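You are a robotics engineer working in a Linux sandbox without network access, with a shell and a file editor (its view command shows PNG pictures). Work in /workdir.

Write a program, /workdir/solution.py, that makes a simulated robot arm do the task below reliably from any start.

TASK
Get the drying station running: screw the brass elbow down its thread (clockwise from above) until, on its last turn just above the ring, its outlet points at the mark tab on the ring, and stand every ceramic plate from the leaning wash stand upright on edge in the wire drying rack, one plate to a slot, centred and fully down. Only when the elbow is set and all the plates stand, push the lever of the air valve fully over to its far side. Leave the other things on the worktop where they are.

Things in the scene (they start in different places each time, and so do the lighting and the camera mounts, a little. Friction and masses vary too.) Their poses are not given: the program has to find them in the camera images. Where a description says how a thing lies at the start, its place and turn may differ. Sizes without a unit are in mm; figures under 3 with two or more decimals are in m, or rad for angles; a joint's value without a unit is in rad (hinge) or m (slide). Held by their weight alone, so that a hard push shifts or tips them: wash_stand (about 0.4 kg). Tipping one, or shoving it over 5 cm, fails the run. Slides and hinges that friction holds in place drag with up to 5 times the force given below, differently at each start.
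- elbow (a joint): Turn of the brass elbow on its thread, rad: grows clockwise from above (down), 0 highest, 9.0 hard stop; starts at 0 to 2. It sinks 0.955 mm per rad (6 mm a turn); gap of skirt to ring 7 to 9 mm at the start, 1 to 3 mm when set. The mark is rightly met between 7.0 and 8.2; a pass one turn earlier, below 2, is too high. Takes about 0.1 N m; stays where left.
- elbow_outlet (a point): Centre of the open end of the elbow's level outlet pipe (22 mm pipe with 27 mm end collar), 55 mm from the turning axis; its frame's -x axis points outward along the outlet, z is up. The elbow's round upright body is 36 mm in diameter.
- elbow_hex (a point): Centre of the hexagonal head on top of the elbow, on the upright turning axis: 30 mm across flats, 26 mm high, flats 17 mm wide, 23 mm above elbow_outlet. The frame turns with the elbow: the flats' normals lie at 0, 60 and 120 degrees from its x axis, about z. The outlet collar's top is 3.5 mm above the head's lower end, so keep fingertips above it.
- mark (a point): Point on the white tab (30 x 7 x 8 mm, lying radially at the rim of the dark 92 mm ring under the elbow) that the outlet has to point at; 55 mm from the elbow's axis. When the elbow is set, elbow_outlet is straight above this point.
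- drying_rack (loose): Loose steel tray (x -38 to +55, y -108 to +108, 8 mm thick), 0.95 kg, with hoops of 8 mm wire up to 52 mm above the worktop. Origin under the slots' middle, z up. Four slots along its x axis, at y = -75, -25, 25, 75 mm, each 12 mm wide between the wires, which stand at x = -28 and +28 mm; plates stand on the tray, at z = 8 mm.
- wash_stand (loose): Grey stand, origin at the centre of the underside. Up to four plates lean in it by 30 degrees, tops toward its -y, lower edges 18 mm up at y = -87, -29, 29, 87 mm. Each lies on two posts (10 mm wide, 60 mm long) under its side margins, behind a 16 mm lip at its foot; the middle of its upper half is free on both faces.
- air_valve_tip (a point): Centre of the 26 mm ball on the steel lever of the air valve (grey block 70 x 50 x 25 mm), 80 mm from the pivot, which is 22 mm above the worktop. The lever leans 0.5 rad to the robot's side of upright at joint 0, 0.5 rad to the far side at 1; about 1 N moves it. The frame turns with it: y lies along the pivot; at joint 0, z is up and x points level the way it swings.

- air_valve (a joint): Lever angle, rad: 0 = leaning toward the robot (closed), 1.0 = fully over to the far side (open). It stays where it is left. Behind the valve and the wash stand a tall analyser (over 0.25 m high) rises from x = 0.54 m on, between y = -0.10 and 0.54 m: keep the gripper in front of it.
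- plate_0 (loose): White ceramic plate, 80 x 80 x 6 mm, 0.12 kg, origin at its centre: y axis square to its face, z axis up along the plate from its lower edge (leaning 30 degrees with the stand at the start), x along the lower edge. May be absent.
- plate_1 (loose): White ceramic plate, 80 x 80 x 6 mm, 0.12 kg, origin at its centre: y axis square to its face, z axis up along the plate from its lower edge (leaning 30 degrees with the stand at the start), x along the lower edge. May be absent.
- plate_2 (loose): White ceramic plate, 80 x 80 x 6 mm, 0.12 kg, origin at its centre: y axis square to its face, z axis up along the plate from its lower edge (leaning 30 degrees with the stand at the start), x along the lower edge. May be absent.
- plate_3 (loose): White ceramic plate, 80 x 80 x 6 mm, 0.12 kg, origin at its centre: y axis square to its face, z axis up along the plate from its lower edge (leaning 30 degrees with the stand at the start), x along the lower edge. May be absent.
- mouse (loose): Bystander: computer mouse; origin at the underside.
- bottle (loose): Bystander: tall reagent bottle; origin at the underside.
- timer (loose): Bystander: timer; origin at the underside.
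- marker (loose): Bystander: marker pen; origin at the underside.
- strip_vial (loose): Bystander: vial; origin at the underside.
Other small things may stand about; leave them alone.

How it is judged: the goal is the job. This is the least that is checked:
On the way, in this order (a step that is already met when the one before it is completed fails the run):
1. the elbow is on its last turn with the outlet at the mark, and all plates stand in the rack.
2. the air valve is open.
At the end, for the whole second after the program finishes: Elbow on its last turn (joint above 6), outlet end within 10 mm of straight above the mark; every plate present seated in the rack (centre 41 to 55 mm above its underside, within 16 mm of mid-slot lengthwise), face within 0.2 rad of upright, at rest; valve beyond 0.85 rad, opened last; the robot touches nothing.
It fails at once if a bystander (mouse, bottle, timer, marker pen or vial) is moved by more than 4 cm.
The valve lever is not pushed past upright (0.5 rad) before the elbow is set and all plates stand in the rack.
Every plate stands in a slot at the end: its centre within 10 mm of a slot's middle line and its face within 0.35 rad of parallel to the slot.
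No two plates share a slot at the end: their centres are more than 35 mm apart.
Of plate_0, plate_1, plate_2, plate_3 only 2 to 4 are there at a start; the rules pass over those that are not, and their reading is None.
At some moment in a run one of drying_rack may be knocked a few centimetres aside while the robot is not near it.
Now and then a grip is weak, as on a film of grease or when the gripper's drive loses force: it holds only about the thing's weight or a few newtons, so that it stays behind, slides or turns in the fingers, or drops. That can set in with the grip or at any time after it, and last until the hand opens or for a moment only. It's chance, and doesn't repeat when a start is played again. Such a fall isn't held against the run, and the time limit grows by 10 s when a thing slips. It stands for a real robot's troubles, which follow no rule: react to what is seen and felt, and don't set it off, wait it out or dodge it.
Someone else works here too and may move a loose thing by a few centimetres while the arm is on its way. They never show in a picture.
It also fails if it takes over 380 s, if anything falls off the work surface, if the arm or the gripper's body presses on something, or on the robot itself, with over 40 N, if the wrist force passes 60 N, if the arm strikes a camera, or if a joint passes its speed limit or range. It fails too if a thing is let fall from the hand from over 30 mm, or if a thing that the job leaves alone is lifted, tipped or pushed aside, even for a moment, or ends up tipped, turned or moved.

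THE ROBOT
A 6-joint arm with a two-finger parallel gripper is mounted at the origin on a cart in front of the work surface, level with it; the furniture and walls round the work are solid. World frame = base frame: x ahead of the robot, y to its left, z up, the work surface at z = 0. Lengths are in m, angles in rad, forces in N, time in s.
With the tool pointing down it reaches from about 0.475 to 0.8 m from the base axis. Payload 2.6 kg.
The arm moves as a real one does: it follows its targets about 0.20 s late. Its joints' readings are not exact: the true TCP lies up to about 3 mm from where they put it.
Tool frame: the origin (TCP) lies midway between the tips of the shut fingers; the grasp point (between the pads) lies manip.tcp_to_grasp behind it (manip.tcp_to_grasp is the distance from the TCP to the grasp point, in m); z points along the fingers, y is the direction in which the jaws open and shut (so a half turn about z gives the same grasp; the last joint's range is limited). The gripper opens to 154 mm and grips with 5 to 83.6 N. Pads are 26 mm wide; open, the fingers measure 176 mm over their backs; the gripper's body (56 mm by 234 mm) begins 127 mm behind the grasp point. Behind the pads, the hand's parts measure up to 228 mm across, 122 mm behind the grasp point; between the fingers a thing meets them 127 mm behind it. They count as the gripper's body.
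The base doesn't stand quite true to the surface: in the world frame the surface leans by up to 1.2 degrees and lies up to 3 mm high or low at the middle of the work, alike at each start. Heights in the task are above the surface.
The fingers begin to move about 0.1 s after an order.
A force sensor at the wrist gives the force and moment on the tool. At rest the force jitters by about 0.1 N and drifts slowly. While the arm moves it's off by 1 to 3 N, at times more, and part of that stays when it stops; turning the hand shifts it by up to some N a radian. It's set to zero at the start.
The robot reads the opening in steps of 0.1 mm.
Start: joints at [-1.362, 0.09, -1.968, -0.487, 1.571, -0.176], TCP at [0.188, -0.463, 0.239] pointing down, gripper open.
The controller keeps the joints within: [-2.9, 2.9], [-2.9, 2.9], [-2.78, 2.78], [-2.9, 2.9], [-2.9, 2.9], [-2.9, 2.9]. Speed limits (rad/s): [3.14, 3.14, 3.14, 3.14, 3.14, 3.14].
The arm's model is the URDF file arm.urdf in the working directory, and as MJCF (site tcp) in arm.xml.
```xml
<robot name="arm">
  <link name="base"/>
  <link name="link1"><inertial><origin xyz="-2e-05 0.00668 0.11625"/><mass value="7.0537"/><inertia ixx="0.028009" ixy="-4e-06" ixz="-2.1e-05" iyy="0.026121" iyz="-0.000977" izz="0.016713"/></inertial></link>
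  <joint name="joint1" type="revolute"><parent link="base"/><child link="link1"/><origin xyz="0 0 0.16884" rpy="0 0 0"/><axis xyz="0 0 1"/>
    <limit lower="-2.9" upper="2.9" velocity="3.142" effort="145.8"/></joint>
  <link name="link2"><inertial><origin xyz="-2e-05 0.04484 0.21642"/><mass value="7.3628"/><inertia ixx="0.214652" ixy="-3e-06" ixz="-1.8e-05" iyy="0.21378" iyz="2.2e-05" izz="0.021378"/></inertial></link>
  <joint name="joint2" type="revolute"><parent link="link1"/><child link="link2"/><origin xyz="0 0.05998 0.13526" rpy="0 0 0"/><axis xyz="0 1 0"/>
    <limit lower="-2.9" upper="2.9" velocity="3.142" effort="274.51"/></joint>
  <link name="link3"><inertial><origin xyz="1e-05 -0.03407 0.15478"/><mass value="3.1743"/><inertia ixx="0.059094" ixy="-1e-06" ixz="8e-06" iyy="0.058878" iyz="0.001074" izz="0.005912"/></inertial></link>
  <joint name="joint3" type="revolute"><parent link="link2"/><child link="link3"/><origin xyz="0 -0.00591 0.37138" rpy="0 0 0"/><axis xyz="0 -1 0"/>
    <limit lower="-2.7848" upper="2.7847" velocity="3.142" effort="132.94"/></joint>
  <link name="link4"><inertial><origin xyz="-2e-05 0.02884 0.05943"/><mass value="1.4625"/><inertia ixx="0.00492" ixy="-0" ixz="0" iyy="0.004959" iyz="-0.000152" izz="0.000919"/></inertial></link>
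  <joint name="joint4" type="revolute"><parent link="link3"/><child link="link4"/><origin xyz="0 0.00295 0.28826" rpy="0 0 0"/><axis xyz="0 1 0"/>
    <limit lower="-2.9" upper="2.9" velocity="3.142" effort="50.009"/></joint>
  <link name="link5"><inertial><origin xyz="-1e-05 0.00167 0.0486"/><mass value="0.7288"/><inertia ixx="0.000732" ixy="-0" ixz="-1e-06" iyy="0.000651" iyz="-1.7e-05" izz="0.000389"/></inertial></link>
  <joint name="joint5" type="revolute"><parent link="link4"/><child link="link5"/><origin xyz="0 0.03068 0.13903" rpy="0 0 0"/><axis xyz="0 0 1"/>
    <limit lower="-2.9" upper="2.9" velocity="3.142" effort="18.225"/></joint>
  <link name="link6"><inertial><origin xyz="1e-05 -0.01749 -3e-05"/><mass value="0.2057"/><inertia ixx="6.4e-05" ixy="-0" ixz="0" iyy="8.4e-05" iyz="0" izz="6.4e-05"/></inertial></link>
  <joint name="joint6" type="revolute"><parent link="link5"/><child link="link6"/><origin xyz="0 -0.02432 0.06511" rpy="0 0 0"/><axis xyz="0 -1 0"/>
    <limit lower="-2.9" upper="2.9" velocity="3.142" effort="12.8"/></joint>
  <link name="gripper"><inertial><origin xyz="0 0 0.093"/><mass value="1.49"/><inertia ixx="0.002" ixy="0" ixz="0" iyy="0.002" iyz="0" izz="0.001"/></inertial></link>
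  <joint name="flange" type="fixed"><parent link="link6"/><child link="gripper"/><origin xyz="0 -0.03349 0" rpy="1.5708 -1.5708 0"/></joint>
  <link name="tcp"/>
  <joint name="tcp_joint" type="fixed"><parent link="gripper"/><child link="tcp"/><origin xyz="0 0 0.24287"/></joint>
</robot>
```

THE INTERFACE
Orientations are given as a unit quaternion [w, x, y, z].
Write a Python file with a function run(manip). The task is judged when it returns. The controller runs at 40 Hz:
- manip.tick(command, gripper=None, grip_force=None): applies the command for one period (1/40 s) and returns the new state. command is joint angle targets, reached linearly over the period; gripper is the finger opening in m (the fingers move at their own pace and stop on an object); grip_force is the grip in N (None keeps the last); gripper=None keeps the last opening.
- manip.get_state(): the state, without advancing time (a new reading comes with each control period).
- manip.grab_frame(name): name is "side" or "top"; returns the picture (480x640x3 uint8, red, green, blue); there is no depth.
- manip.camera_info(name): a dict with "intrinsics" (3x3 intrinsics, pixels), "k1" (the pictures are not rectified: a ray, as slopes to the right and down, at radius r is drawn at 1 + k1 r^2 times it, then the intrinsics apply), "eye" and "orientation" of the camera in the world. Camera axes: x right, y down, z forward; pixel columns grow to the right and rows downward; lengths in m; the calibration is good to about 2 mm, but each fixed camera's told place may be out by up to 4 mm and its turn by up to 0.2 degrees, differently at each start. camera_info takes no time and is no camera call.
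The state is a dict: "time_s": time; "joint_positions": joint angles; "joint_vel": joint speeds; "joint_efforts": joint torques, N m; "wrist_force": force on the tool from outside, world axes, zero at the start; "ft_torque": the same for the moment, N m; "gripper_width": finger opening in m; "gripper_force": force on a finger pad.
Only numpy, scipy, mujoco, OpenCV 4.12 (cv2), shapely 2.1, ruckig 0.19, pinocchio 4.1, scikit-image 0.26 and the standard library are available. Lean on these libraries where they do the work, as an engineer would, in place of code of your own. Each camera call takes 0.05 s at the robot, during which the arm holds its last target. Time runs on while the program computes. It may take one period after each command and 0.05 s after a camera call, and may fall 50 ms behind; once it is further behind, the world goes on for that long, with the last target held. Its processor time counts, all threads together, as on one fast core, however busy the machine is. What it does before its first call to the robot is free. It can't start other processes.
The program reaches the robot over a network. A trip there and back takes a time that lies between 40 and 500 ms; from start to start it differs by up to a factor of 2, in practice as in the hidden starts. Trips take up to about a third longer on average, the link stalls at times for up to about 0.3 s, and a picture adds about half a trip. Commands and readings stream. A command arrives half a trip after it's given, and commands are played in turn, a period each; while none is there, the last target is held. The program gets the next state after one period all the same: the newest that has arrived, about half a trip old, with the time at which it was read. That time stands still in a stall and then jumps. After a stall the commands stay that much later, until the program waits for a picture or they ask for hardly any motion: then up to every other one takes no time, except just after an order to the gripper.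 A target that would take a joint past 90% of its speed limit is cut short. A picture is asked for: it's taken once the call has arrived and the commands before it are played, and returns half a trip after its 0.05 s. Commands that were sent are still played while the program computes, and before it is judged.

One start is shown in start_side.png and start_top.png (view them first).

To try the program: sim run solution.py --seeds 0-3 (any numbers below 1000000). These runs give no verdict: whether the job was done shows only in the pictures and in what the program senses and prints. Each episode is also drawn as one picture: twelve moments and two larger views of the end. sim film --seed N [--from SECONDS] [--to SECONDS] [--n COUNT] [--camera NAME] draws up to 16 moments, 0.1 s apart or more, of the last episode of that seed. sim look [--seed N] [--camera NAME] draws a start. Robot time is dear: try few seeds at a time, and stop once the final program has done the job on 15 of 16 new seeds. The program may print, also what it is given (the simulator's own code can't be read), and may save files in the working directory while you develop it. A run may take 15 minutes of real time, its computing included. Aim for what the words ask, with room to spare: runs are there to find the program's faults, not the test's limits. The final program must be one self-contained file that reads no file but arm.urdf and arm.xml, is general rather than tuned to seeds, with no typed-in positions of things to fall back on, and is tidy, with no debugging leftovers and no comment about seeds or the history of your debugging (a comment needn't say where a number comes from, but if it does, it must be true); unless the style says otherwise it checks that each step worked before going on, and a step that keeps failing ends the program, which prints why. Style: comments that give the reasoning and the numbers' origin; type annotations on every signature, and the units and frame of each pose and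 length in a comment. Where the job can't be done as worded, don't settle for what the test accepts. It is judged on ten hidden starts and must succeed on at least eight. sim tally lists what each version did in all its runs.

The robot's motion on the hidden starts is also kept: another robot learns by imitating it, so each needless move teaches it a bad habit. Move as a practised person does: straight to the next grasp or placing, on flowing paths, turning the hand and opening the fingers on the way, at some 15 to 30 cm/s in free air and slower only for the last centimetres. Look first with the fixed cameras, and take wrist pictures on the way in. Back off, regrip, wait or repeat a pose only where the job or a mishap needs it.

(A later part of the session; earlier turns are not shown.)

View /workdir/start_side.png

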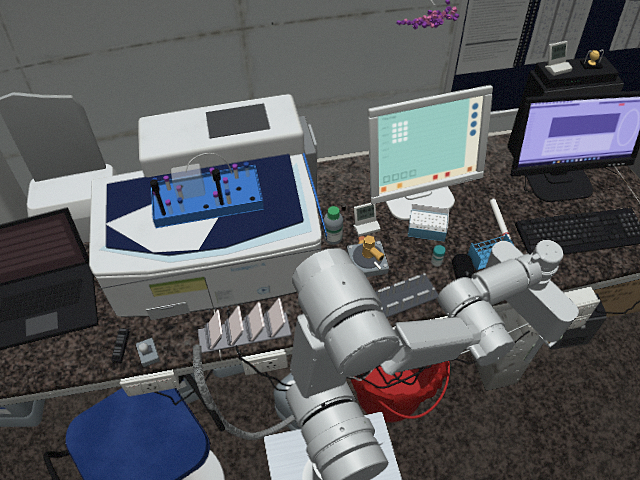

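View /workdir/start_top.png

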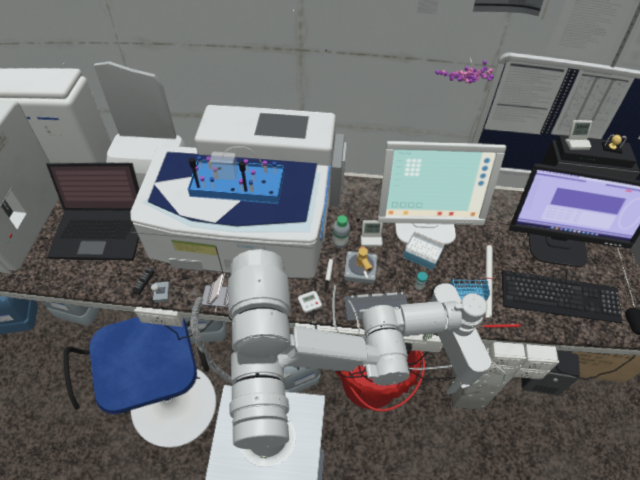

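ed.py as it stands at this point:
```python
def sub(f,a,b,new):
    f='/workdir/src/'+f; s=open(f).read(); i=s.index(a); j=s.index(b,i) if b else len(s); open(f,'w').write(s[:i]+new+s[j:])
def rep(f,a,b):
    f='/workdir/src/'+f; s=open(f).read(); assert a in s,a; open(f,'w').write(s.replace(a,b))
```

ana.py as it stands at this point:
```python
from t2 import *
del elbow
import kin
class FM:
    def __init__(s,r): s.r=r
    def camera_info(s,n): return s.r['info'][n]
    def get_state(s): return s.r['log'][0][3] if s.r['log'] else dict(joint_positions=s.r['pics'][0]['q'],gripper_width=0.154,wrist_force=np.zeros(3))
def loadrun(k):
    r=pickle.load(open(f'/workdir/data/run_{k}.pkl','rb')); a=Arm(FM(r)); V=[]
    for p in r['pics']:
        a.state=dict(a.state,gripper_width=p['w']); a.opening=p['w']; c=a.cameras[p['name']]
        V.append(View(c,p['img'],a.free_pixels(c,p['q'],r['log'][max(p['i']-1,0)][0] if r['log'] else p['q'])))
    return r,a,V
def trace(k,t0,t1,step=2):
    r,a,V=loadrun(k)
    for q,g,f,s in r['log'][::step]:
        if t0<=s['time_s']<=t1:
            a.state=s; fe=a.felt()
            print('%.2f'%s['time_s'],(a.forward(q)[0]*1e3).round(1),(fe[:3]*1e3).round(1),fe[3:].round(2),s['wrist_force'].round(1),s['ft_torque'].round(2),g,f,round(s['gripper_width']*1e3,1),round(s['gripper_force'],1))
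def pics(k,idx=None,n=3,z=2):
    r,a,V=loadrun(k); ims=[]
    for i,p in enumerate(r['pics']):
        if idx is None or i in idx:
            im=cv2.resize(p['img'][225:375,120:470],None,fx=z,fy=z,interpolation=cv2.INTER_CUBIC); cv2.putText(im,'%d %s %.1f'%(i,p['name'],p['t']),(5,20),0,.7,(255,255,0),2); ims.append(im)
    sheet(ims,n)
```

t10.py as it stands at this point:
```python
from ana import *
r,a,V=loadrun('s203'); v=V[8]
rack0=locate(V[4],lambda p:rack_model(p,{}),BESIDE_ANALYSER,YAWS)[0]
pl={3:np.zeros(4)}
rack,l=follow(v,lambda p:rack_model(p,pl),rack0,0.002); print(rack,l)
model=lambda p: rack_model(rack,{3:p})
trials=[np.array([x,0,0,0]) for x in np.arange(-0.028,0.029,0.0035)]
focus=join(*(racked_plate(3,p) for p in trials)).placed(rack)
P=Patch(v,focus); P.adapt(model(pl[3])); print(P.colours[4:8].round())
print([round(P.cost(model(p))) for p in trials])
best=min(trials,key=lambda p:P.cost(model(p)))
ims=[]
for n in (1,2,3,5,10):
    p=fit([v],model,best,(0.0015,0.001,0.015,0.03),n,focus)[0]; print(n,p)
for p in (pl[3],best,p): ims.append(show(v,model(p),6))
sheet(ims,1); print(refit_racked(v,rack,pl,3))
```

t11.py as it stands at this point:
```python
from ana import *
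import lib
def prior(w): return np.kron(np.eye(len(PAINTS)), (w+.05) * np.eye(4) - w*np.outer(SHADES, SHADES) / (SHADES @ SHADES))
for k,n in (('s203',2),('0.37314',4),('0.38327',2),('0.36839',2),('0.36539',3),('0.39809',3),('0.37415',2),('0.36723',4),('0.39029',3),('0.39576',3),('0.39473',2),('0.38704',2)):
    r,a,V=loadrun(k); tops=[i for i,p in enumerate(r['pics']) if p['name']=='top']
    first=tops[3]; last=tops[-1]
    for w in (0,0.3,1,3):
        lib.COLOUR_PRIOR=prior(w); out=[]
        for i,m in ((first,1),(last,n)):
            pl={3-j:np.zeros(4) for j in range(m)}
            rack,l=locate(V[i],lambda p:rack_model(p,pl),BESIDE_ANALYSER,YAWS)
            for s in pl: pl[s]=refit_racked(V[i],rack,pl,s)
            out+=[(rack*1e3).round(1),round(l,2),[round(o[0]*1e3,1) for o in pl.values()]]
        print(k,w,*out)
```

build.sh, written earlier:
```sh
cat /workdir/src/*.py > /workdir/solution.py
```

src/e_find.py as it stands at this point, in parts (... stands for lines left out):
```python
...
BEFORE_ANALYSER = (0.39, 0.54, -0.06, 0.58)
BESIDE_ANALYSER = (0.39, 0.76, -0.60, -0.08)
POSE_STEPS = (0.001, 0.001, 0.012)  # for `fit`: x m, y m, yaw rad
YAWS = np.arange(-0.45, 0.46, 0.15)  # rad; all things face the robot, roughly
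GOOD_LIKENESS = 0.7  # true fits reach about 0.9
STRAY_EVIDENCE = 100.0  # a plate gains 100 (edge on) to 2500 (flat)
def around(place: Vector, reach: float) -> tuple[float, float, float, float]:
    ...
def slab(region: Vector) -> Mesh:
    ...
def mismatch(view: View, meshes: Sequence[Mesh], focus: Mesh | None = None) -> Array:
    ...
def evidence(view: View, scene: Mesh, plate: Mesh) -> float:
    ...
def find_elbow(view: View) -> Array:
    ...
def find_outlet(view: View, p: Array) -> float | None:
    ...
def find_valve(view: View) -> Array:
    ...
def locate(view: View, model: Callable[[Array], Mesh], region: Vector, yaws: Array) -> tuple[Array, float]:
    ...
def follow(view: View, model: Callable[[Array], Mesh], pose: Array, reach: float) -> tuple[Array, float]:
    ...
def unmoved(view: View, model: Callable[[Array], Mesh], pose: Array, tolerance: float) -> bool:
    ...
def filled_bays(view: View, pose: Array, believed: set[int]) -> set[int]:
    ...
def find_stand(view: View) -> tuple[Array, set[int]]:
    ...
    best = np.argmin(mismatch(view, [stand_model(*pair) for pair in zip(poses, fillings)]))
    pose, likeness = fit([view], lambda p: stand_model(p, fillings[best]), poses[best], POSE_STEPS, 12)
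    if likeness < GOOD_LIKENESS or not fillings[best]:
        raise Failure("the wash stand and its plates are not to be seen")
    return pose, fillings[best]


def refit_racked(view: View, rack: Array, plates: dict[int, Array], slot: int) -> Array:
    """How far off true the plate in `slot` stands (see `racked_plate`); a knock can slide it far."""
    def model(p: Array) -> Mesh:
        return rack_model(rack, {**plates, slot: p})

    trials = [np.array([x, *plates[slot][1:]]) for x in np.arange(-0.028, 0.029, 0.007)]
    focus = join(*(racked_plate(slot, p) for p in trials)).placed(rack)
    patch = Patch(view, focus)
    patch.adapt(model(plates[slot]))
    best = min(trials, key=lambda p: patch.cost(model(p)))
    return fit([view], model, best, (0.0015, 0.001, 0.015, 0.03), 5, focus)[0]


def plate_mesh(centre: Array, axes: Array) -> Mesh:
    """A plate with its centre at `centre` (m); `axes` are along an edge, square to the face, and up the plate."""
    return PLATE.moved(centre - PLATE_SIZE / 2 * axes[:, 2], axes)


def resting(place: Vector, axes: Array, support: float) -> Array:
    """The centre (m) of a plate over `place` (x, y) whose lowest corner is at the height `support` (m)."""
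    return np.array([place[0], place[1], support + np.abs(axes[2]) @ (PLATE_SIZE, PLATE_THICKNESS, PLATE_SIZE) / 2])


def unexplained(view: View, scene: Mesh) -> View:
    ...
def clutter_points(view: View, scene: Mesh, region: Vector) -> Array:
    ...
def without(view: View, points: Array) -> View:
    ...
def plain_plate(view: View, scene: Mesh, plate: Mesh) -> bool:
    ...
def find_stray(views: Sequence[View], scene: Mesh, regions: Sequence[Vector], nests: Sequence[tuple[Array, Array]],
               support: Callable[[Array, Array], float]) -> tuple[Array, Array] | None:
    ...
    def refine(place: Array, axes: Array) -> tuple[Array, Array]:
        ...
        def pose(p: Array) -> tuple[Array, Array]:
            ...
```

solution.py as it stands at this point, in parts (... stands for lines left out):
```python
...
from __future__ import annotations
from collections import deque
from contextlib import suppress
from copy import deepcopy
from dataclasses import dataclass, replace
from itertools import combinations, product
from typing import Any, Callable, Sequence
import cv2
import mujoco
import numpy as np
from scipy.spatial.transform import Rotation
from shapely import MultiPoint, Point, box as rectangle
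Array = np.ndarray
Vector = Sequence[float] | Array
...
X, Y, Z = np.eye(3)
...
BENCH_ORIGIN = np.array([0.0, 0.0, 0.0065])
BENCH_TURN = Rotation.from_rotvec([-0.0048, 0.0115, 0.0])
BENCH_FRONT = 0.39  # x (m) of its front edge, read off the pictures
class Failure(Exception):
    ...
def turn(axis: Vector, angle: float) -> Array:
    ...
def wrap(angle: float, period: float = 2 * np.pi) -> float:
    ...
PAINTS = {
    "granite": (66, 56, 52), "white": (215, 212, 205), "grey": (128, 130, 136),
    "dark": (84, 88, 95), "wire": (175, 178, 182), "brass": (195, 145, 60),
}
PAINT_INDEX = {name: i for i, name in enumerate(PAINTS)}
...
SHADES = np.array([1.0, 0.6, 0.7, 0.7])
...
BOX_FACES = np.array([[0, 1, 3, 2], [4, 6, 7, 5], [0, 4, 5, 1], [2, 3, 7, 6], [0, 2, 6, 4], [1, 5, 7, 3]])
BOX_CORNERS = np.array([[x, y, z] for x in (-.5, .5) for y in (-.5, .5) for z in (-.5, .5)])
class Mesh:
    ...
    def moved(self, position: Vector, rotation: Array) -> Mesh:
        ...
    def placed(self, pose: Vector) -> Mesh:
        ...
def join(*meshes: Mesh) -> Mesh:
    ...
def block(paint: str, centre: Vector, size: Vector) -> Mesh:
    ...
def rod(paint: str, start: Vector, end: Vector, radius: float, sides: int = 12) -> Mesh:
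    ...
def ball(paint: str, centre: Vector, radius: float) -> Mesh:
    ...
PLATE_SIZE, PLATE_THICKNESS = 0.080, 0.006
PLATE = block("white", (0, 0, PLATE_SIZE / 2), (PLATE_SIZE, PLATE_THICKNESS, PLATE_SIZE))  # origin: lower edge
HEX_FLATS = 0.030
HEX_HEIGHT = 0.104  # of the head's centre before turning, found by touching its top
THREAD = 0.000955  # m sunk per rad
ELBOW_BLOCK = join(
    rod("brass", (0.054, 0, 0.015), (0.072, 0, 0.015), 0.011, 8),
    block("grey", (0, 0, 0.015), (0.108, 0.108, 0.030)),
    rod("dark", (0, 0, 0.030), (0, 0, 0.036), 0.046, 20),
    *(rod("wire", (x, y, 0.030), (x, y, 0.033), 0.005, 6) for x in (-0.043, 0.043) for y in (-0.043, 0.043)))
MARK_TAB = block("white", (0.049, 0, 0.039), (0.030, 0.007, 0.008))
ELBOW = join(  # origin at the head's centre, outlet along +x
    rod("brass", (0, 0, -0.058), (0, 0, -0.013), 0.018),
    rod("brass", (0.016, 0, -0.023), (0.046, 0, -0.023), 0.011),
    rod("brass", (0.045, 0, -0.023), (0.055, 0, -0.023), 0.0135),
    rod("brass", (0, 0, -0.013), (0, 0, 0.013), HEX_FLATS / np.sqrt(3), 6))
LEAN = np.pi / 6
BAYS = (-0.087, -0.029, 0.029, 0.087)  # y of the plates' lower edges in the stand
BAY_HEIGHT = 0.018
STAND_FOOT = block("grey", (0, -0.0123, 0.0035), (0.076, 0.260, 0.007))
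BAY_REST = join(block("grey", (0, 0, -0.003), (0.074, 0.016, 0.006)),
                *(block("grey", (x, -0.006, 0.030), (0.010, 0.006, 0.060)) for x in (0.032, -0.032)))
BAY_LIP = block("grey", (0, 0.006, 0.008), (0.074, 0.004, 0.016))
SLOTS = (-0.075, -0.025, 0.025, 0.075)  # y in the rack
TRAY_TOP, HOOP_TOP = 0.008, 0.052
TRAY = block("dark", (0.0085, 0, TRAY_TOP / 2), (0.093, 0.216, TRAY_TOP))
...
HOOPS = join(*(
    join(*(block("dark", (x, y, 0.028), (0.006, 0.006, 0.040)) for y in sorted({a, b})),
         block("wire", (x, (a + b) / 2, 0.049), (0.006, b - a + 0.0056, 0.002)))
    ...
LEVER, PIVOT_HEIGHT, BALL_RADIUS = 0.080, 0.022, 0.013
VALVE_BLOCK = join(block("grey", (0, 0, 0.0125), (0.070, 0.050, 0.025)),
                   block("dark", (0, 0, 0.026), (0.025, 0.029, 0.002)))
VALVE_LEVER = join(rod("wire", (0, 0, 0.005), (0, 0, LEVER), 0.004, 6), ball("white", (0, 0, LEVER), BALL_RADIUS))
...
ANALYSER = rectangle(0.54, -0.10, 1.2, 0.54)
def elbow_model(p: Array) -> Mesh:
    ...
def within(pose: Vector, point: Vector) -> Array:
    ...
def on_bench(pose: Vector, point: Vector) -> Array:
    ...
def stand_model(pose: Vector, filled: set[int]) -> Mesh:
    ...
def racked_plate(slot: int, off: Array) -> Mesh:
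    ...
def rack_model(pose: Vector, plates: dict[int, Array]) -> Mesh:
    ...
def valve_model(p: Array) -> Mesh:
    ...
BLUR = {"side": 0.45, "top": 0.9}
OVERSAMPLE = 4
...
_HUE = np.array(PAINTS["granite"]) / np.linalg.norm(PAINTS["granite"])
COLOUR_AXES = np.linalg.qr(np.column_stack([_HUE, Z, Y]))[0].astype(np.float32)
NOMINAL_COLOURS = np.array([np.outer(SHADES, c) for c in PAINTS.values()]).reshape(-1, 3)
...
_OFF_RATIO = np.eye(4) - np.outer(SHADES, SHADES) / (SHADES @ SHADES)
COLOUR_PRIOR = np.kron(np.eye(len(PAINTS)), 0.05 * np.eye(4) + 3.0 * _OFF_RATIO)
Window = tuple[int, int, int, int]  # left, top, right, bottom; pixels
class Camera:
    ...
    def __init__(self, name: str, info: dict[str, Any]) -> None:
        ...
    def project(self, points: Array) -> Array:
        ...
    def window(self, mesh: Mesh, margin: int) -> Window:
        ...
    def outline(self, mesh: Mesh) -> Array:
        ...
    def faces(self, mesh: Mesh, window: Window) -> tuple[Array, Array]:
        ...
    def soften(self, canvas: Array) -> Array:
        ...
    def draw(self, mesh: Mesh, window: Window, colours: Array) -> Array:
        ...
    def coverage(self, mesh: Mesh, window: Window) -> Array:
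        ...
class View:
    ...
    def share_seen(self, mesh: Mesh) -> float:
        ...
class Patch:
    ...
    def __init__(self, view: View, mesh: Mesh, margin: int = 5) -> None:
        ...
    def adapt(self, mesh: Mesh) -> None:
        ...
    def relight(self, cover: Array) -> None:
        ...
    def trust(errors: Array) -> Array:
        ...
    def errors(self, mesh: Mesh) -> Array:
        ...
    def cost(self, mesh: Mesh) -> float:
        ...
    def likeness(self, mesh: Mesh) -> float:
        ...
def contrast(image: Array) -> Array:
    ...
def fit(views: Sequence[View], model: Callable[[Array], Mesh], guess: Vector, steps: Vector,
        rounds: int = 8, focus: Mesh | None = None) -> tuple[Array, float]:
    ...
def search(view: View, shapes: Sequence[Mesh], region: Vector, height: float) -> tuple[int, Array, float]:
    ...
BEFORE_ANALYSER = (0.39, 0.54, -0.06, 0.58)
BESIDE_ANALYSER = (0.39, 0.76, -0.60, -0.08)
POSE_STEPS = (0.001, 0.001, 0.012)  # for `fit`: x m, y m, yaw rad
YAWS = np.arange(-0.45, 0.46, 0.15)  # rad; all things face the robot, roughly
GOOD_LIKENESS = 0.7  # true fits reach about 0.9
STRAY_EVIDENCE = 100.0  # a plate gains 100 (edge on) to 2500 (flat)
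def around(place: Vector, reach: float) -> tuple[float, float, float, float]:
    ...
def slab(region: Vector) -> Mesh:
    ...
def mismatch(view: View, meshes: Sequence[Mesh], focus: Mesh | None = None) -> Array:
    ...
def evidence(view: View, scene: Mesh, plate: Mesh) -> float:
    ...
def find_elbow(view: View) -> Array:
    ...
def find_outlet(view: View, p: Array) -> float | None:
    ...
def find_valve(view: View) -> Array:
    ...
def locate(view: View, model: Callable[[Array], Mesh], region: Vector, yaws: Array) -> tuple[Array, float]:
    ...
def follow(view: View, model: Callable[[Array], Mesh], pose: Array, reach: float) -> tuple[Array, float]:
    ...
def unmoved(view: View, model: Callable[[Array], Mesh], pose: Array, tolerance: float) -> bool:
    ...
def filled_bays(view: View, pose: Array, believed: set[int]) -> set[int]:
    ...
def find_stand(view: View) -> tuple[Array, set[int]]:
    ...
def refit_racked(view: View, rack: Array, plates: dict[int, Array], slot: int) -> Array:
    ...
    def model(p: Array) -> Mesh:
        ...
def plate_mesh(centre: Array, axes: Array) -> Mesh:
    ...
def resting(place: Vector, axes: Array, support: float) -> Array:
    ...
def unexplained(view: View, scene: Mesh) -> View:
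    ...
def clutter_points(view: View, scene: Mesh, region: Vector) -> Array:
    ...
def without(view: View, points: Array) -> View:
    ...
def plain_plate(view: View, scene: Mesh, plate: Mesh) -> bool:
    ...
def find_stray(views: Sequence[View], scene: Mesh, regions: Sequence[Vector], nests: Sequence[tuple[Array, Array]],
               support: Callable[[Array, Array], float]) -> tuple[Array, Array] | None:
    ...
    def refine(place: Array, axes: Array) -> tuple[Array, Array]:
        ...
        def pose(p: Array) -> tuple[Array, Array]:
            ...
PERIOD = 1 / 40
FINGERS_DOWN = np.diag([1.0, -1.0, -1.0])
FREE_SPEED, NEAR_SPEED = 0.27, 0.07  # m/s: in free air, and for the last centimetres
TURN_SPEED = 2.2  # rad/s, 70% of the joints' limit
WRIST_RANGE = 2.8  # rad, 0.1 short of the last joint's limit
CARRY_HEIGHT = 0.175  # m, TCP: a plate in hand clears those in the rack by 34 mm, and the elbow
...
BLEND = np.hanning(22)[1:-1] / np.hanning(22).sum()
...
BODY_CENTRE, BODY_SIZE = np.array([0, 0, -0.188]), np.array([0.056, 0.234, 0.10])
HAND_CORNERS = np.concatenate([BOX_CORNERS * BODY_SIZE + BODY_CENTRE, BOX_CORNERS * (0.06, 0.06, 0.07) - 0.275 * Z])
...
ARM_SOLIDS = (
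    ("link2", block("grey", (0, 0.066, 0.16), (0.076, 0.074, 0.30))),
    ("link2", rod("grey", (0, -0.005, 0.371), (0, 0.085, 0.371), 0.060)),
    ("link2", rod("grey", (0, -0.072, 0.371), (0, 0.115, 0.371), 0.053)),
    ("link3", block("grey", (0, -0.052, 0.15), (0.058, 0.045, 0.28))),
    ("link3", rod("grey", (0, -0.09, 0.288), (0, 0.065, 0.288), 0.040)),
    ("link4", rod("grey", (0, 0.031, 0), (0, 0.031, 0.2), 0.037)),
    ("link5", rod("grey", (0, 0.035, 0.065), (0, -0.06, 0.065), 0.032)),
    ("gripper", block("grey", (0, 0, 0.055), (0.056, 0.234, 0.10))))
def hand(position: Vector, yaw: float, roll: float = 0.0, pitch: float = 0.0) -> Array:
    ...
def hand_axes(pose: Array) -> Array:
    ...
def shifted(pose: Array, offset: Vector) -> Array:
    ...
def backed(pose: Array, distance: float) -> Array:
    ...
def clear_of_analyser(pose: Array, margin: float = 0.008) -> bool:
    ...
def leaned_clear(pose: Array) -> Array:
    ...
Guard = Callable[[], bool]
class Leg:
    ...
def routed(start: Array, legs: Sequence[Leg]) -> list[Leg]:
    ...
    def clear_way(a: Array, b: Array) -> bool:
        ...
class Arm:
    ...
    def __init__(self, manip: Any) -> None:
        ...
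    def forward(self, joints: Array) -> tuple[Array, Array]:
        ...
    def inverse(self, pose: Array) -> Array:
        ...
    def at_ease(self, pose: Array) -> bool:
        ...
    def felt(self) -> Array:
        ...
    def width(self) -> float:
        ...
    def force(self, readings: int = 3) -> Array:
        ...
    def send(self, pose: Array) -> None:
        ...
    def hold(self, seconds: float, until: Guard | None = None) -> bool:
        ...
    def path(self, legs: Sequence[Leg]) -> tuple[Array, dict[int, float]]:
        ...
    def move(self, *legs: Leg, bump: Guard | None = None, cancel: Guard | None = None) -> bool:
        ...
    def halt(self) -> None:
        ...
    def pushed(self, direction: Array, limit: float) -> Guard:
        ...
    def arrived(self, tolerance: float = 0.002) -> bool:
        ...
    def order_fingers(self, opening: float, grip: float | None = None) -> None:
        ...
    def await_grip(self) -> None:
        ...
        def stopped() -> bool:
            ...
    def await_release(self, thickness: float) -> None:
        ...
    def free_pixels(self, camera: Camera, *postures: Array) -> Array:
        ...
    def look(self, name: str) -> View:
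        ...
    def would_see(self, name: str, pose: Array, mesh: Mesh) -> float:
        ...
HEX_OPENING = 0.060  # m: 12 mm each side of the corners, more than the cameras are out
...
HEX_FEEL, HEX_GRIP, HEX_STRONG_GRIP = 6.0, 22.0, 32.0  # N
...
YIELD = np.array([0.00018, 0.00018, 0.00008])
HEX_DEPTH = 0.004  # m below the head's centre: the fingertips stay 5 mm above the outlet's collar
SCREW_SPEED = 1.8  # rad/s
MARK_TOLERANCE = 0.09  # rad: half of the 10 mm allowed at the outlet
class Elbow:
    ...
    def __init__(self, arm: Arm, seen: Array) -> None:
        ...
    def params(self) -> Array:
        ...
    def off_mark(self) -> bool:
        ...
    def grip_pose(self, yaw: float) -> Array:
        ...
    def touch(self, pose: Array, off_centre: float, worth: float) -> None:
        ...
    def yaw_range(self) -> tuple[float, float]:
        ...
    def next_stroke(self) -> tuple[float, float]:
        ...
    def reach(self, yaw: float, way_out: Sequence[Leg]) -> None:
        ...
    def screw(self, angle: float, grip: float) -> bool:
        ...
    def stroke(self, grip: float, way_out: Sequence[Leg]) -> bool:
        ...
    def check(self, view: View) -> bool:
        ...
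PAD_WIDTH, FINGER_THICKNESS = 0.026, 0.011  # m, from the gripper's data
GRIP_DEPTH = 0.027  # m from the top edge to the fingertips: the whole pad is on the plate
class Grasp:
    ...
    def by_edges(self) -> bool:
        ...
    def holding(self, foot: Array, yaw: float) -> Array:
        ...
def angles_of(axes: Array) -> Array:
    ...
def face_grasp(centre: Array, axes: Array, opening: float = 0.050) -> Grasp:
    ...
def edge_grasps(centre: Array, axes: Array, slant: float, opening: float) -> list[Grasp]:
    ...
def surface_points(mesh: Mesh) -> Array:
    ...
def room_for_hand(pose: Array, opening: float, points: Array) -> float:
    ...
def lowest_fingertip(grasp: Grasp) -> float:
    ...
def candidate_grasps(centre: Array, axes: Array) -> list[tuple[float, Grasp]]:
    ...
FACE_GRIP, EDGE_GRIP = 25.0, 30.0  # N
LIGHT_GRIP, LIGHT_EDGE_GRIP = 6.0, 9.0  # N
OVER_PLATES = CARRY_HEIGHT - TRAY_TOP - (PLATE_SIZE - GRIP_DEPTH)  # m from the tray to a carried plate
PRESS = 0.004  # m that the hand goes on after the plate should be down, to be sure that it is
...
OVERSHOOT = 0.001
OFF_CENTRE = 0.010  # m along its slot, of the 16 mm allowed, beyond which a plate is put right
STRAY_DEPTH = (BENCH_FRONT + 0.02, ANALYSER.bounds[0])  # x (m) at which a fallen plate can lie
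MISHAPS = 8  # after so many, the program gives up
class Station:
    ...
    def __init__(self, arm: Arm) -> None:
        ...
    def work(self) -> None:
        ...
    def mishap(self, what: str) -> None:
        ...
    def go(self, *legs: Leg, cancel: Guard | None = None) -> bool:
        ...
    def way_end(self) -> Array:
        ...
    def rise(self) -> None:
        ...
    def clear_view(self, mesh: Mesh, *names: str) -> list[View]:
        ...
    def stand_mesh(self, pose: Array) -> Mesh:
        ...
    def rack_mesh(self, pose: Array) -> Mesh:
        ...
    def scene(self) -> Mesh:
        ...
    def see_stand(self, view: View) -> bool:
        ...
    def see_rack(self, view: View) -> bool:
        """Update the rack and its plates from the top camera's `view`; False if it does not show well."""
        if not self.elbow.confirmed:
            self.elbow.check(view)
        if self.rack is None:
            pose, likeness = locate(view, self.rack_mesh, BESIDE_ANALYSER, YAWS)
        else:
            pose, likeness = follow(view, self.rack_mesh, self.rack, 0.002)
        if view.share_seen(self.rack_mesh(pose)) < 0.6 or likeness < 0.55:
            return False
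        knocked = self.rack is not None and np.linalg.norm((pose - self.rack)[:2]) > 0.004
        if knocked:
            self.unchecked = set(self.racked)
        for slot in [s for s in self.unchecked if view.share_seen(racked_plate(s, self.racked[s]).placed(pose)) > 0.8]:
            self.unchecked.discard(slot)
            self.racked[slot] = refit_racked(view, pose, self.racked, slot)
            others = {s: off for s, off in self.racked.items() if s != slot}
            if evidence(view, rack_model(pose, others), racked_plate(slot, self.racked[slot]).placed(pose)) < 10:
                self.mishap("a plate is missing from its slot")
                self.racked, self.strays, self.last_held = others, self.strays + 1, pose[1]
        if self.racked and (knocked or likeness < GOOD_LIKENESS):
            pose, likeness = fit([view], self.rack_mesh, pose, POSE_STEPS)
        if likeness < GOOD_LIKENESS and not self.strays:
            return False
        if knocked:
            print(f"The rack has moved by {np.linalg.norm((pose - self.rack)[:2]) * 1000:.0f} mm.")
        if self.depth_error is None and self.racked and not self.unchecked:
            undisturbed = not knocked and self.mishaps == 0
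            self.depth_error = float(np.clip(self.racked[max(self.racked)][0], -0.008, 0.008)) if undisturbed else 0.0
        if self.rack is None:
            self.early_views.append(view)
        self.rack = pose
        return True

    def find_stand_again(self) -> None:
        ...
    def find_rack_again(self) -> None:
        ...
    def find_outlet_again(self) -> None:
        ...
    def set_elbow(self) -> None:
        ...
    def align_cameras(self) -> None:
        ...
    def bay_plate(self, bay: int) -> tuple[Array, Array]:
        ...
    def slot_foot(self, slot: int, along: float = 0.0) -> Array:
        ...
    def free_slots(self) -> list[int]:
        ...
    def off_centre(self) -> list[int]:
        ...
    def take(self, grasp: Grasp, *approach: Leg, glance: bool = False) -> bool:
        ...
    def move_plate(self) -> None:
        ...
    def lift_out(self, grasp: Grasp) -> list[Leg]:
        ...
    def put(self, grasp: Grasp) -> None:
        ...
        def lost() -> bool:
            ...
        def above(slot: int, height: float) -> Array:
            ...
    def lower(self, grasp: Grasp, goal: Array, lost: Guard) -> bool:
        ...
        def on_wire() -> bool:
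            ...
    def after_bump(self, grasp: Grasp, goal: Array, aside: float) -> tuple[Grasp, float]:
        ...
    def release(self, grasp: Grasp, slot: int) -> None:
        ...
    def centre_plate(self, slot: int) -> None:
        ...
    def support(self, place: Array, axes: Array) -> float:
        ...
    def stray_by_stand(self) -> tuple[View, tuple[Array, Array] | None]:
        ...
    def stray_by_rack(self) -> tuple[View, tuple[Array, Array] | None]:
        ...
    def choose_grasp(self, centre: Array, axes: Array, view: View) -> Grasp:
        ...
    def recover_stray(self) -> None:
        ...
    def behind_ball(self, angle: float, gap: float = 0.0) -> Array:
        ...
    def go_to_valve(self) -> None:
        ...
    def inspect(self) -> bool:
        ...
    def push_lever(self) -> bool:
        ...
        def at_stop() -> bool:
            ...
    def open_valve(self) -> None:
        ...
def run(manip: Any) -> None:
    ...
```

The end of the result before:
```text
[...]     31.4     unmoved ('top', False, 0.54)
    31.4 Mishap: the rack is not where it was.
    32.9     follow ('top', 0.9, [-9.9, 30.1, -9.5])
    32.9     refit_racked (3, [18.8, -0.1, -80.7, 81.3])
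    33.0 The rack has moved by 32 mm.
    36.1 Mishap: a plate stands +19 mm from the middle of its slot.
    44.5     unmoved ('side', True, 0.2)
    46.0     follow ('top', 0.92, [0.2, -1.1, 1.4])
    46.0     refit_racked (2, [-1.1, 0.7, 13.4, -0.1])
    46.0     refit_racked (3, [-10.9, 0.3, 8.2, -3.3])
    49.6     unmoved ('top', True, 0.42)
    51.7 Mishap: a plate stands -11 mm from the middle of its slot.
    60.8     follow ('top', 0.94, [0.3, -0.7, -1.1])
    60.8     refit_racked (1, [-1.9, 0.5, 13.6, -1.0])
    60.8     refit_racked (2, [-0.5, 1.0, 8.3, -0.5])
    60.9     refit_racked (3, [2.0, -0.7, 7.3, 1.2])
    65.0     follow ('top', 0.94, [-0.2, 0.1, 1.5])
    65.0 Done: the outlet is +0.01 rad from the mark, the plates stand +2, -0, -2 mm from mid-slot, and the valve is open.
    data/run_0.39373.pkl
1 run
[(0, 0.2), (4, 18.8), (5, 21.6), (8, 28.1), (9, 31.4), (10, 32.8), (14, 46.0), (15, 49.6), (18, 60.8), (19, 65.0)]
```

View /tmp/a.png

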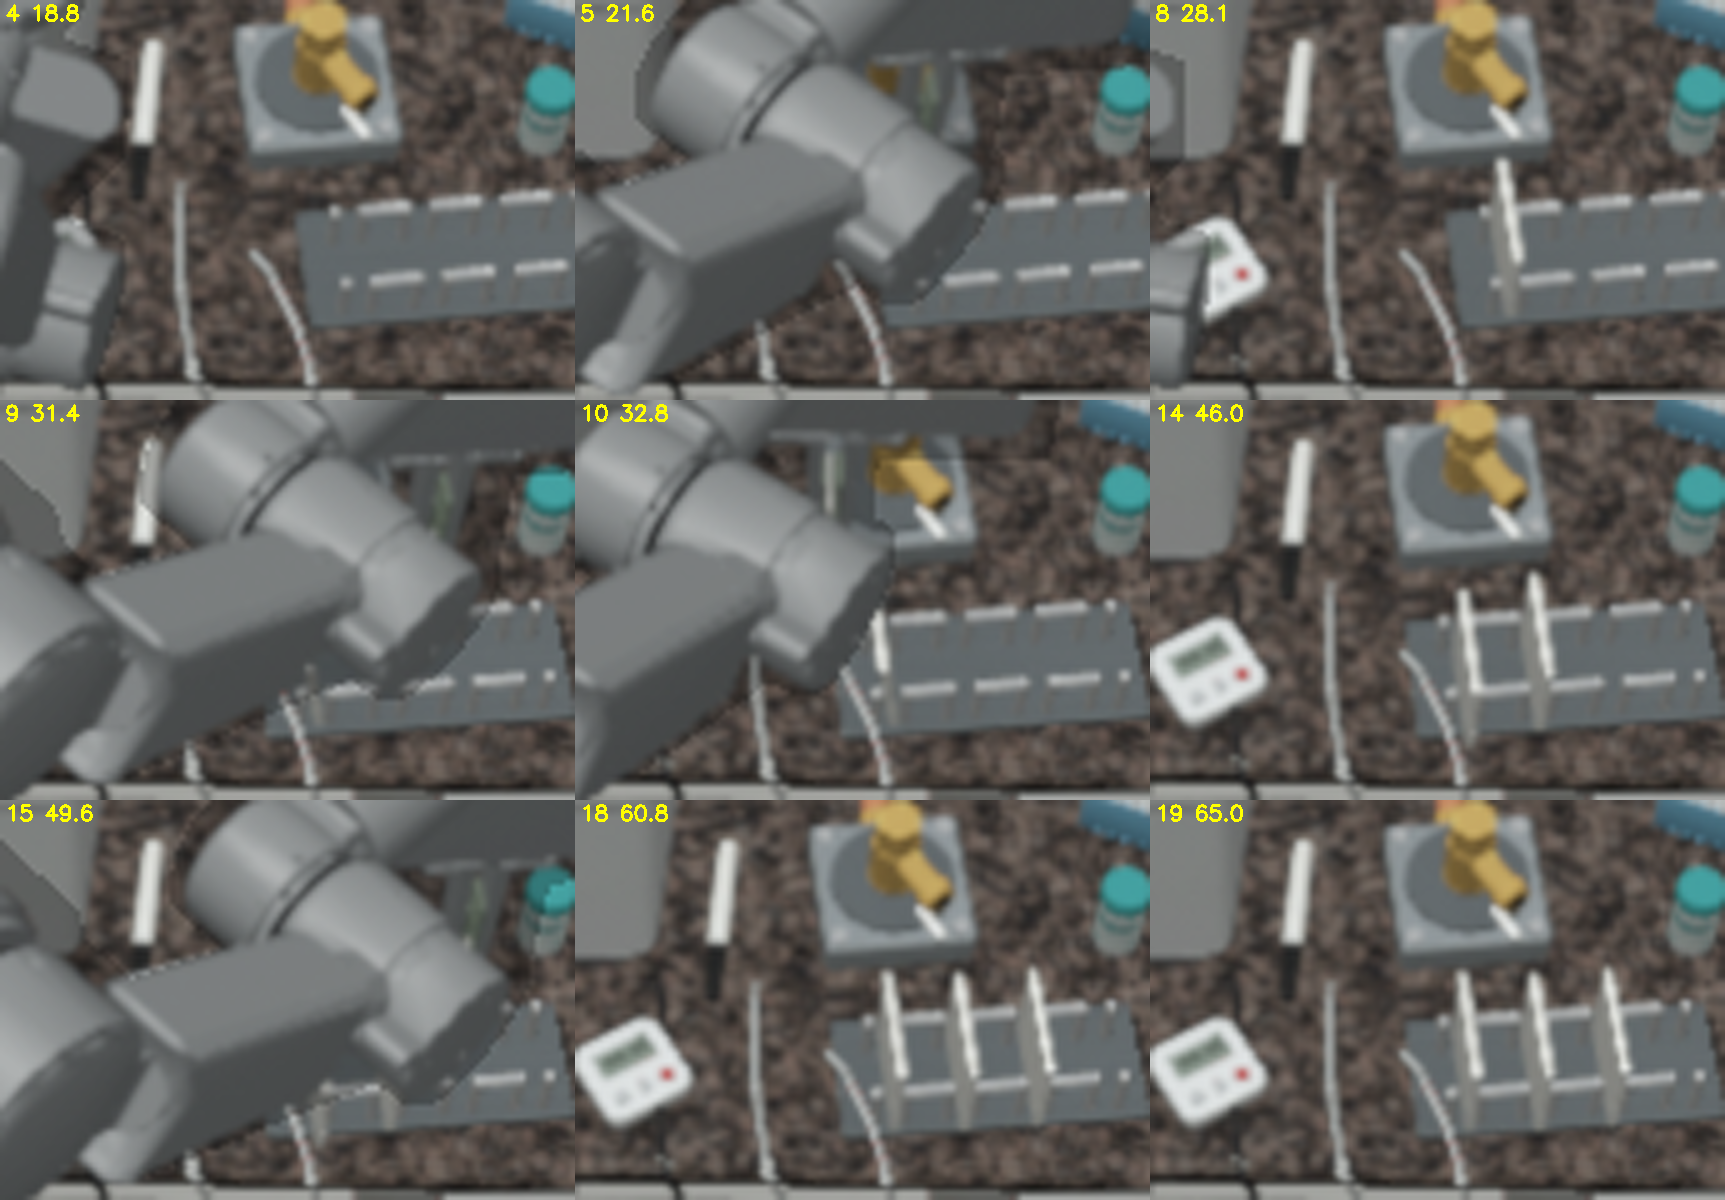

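```bash
cd /workdir && python - <<'E'
from ed import *
rep('i_job.py','''        for slot in [s for s in self.unchecked if view.share_seen(racked_plate(s, self.racked[s]).placed(pose)) > 0.8]:
            self.unchecked.discard(slot)
''','''        for slot in sorted(self.unchecked):
            # The ends of its bright top edge tell where a plate stands; both must show, with room to spare.
            top_edge = block("white", (0, SLOTS[slot], TRAY_TOP + PLATE_SIZE), (PLATE_SIZE + 0.03, 0.012, 0.002))
            if view.share_seen(top_edge.placed(pose)) < 0.97:
                continue
            self.unchecked.discard(slot)
''')
E
sh build.sh; awk 'length>120' solution.py; sim run rec.py --seeds 406 | cut -c1-200 | grep -vE "drawn|follow|unmoved.*True"
```

```text
seed 406: ran (73.18 s, 0.95 s of it while the program computed)
  peaks (forces smoothed over 0.04 s; joint_speed as a share of its limit): {'wrist_N': 27.61, 'joint_speed': 0.7}; upsets: ['drying_rack knocked at 30.4 s']
  printed:
    28.0     refit_racked (3, [6.6, -0.5, 1.9, 4.8])
    31.2     unmoved ('top', False, 0.54)
    31.2 Mishap: the rack is not where it was.
    32.8 The rack has moved by 31 mm.
    40.5     refit_racked (2, [-1.1, -0.2, 10.4, -0.4])
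    40.5     refit_racked (3, [31.4, 0.0, -26.9, 60.6])
    46.2 Mishap: a plate stands +31 mm from the middle of its slot.
    55.9     refit_racked (1, [-1.2, 0.4, 8.8, -5.6])
    55.9     refit_racked (2, [-0.9, 0.3, 7.1, -2.9])
    56.0     refit_racked (3, [-22.0, 0.3, 15.2, -8.1])
    56.0 Mishap: a plate stands -22 mm from the middle of its slot.
    67.5     refit_racked (1, [-0.8, 0.8, 12.1, -1.5])
    67.6     refit_racked (2, [-0.8, 0.6, 9.5, -0.2])
    67.6     refit_racked (3, [1.6, -0.9, 9.5, 2.5])
    71.7 Done: the outlet is +0.01 rad from the mark, the plates stand +2, -1, -1 mm from mid-slot, and the valve is open.
    data/run_0.39373.pkl
1 run
```

```bash
cd /workdir && cp data/run_0.39373.pkl data/run_t406.pkl; cat > t10.py <<'E'
from ana import *
r,a,V=loadrun('t406'); idx=[i for i,p in enumerate(r['pics']) if p['name']=='top']; print([(i,round(r['pics'][i]['t'],1)) for i in idx])
v=V[[i for i in idx if abs(r['pics'][i]['t']-40.5)<.3][0]]
pl={3:np.array([6.6,-.5,1.9,4.8])/1e3,2:np.zeros(4)}
rack,l=locate(v,lambda p:rack_model(p,pl),BESIDE_ANALYSER,YAWS); print(rack,l)
model=lambda p: rack_model(rack,{**pl,3:p})
trials=[np.array([x,*pl[3][1:]]) for x in np.arange(-0.028,0.029,0.007)]
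focus=join(*(racked_plate(3,p) for p in trials)).placed(rack)
P=Patch(v,focus); P.adapt(model(pl[3])); print(P.colours[4:8].round())
print([round(P.cost(model(p))) for p in trials])
best=min(trials,key=lambda p:P.cost(model(p)))
ims=[]
for n in (1,2,3,5,10):
    p=fit([v],model,best,(0.0015,0.001,0.015,0.03),n,focus)[0]; print(n,p)
for p in (pl[3],best,p): ims.append(show(v,model(p),8))
sheet(ims,1); print(refit_racked(v,rack,pl,3))
E
python t10.py
```

View /tmp/a.png

```text
[(0, 0.2), (4, 18.6), (5, 21.4), (8, 28.0), (9, 31.2), (10, 32.7), (13, 40.5), (14, 44.1), (17, 55.8), (19, 67.5), (20, 71.7)]
[ 0.4715 -0.3238  0.1019] 0.8331379294395447
[[100. 102. 101.]
 [ 88.  92.  92.]
 [164. 166. 162.]
 [102. 105. 103.]]
[381, 365, 347, 327, 308, 294, 280, 270, 268]
1 [ 0.0281  0.0006 -0.0069  0.0498]
2 [ 0.0307 -0.001  -0.032   0.0554]
3 [ 0.029   0.0001 -0.0202  0.0548]
5 [ 0.0319 -0.0004 -0.0312  0.0633]
10 [ 0.0349 -0.0008 -0.043   0.0616]
[ 0.0319 -0.0004 -0.0312  0.0633]
```

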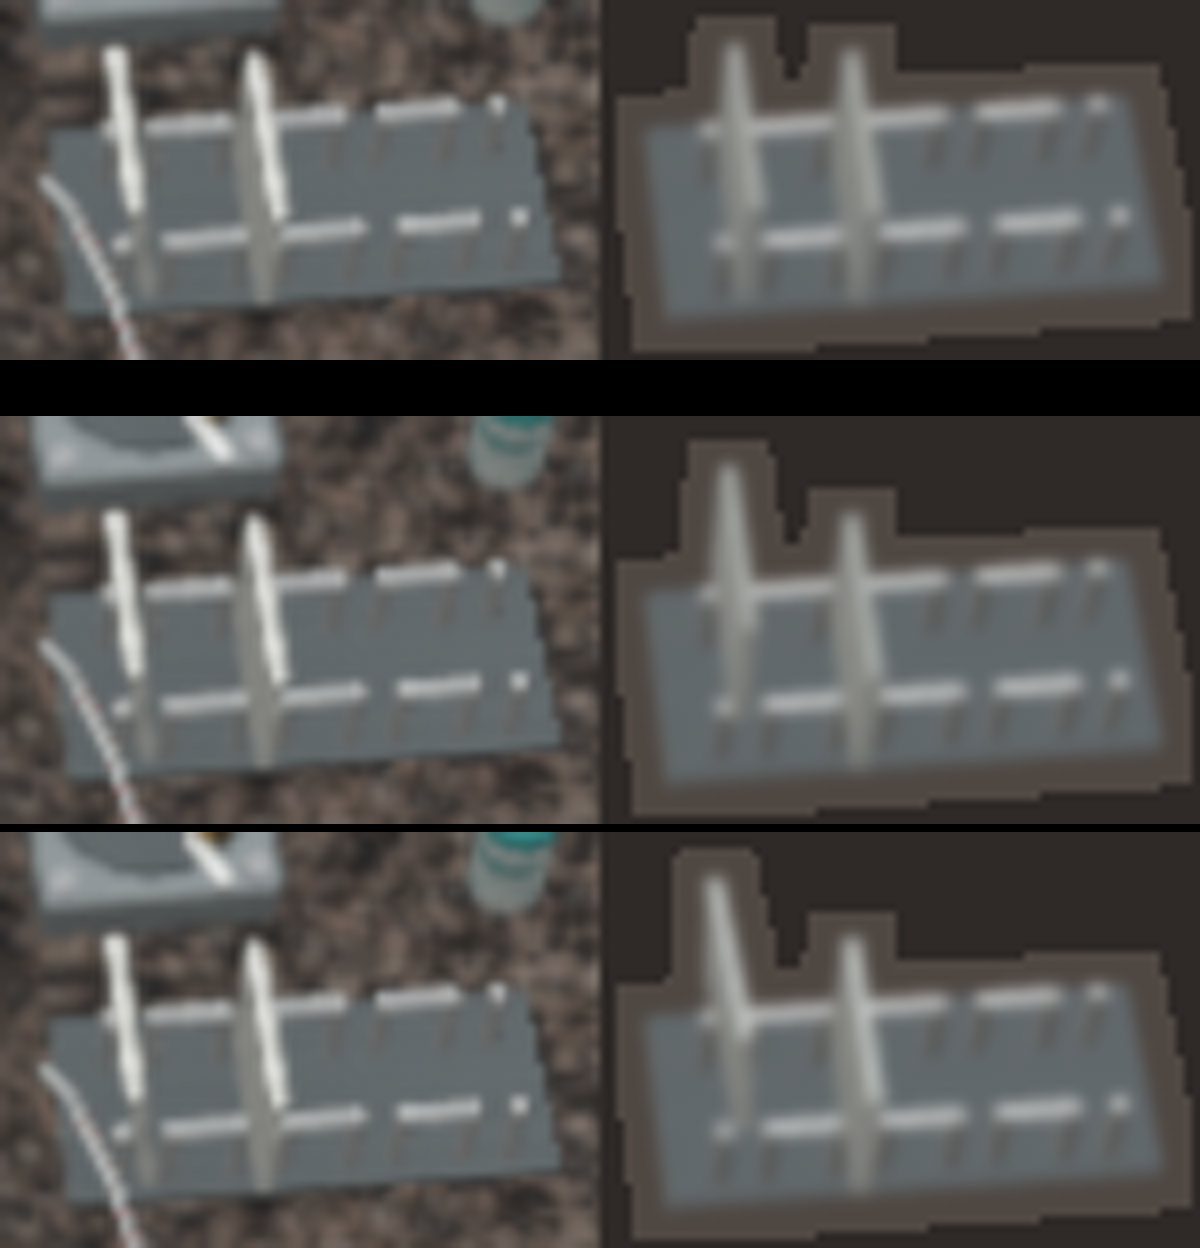

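```bash
cd /workdir && python - <<'E'
from ed import *
sub('e_find.py','def refit_racked(','def plate_mesh','''def refit_racked(view: View, rack: Array, plates: dict[int, Array], slot: int) -> Array:
    """How far off true the plate in `slot` stands (see `racked_plate`); a knock can slide it far."""
    def model(p: Array) -> Mesh:
        return rack_model(rack, {**plates, slot: p})

    # With 3 mm of play at the wires' tops, 44 mm up, a plate leans by 0.07 rad when it rests on one.
    trials = [np.array([x, 0, lean, 0]) for x in np.arange(-0.028, 0.029, 0.008) for lean in (-0.07, 0.0, 0.07)]
    focus = join(*(racked_plate(slot, p) for p in trials)).placed(rack)
    patch = Patch(view, focus, 10)
    patch.adapt(model(plates[slot]))
    # Where the plate is not, its fitted colour is wrong; but its top edge is the brightest thing here.
    white = 4 * PAINT_INDEX["white"]
    patch.colours[white:white + 4] = np.outer(SHADES, np.percentile(patch.image[patch.near], 99, axis=0))
    best = min(trials, key=lambda p: patch.cost(model(p)))
    return fit([view], model, best, (0.0015, 0.001, 0.015, 0.03), 5, focus)[0]


''')
E
sh build.sh; cat > t11.py <<'E'
from ana import *
for k in ('t406','s406','s203','0.37314','0.38327','0.36839','0.36539','0.39809','0.37415','0.36723','0.39029','0.39576','0.39473','0.38704','0.36485','0.39122','0.38881','0.36818','0.38495','0.38100','0.39838','s112'):
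    r,a,V=loadrun(k); tops=[i for i,p in enumerate(r['pics']) if p['name']=='top'][1:]; out=[]; T=[]
    for i in tops:
        v=V[i]
        rack,l=locate(v,lambda p:rack_model(p,{}),BESIDE_ANALYSER,YAWS)
        if v.share_seen(rack_model(rack,{}))<0.93: continue
        pl={}
        for s in range(4):
            o=refit_racked(v,rack,{**pl,s:np.zeros(4)},s); m=racked_plate(s,o).placed(rack); 
            e=evidence(v,rack_model(rack,pl),m)
            if e>70 and abs(o[0])<.06: pl[s]=np.zeros(4)
        rack,l=fit([v],lambda p:rack_model(p,pl),rack,POSE_STEPS)
        for s in pl: t=time.time(); pl[s]=refit_racked(v,rack,pl,s); T.append(time.time()-t)
        if pl: out.append('%.0fs '%r['pics'][i]['t']+' '.join('%d:%+.0f'%(s,o[0]*1e3) for s,o in sorted(pl.items(),reverse=True)))
    print(k,' | '.join(out),'%.3f'%np.mean(T))
E
python t11.py
```

```text
t406 28s 3:+7 | 33s 3:+7 | 40s 3:+8 2:-1 | 56s 3:-23 2:-1 1:-1 | 68s 3:+2 2:-1 1:-1 | 72s 3:+1 2:-2 1:-1 0.057
s406 28s 3:+6 | 33s 3:+7 | 46s 3:-11 2:-1 | 61s 3:+2 2:-1 1:-2 | 65s 3:+2 2:-1 1:-2 0.050
s203 30s 3:+4 | 44s 3:-17 2:+7 | 56s 3:+4 2:+6 | 62s 3:+3 2:+7 0.053
0.37314 29s 3:+48 | 45s 3:+9 2:+7 | 55s 3:+8 2:+5 1:+5 | 66s 3:+7 2:+5 1:+5 0:+3 | 72s 3:+8 2:+5 1:+5 0:+4 0.048
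0.38327 28s 3:+3 | 37s 3:-8 2:-2 | 42s 3:-7 2:-1 0.050
0.36839 27s 3:+2 | 37s 3:+2 2:+0 | 42s 3:+2 2:+0 0.046
0.36539 26s 3:+2 | 35s 3:+2 2:-0 | 44s 3:+2 2:+0 1:-1 | 49s 3:+2 2:-0 1:-1 0.041
0.39809 28s 3:+8 | 37s 3:+8 2:+1 | 46s 3:+8 2:+1 1:-1 | 51s 3:+8 2:+0 1:-1 0.049
0.37415 28s 3:+5 | 37s 3:+4 2:-3 | 41s 3:+5 2:-3 0.055
0.36723 32s 3:+4 | 41s 3:+3 2:+4 | 52s 3:+4 2:+4 1:+2 | 62s 3:+3 2:+5 1:+3 0:+3 | 67s 3:+3 2:+5 1:+3 0:+3 0.050
0.39029 33s 3:+2 | 43s 3:+2 2:+3 | 53s 3:+2 2:+2 1:-1 | 58s 3:+2 2:+2 1:-2 0.048
0.39576 33s 3:+3 | 44s 3:+3 2:+1 | 54s 3:+3 2:+1 1:+1 | 58s 3:+4 2:-0 1:+1 0.045
0.39473 38s 2:+5 | 48s 2:+5 1:+4 | 53s 2:+5 1:+3 0.056
0.38704 41s 3:+1 | 51s 3:+1 2:-2 | 55s 3:+1 2:-1 0.058
0.36485 28s 3:+6 | 37s 3:+6 2:+1 | 58s 3:+6 2:+1 1:+4 | 68s 3:+6 2:+1 1:+4 0:-2 | 72s 3:+6 2:+1 1:+5 0:-2 0.050
0.39122 29s 3:+4 | 39s 3:+5 2:-1 | 49s 3:+5 2:-0 1:-1 | 59s 3:+5 2:-0 1:-2 0:-1 | 64s 3:+5 2:-0 1:-1 0:-2 0.058
0.38881 28s 3:+1 | 38s 3:+1 2:+6 | 44s 3:+8 2:+13 | 58s 3:+8 2:+3 1:-2 | 80s 3:+8 2:+3 1:-1 0:-9 | 85s 3:+8 2:+3 1:-2 0:-8 0.054
0.36818 27s 3:+4 | 37s 3:+3 2:+5 | 47s 3:+3 2:+5 1:-2 | 52s 3:+8 2:+11 1:+4 0.056
0.38495 19s 1:+42 | 26s 1:+45 | 39s 3:-0 1:+42 | 50s 3:+0 2:+26 1:+40 | 61s 3:+0 2:+2 1:+2 | 72s 3:-0 2:+2 1:+2 0:-1 | 85s 3:+0 2:+2 1:+2 0:-1 0.053
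0.38100 39s 3:-2 | 43s 3:-0 | 51s 3:+1 2:+1 | 61s 3:+0 2:+1 0.057
0.39838 40s 2:+9 | 49s 2:+10 1:+7 | 55s 2:+10 1:+7 0.060
s112 66s 3:-0 | 76s 3:+1 2:+2 | 87s 3:-1 2:+1 1:+1 | 97s 3:+2 2:+2 1:+2 0:+1 | 103s 3:+2 2:+2 1:+2 0:+1 0.056
```

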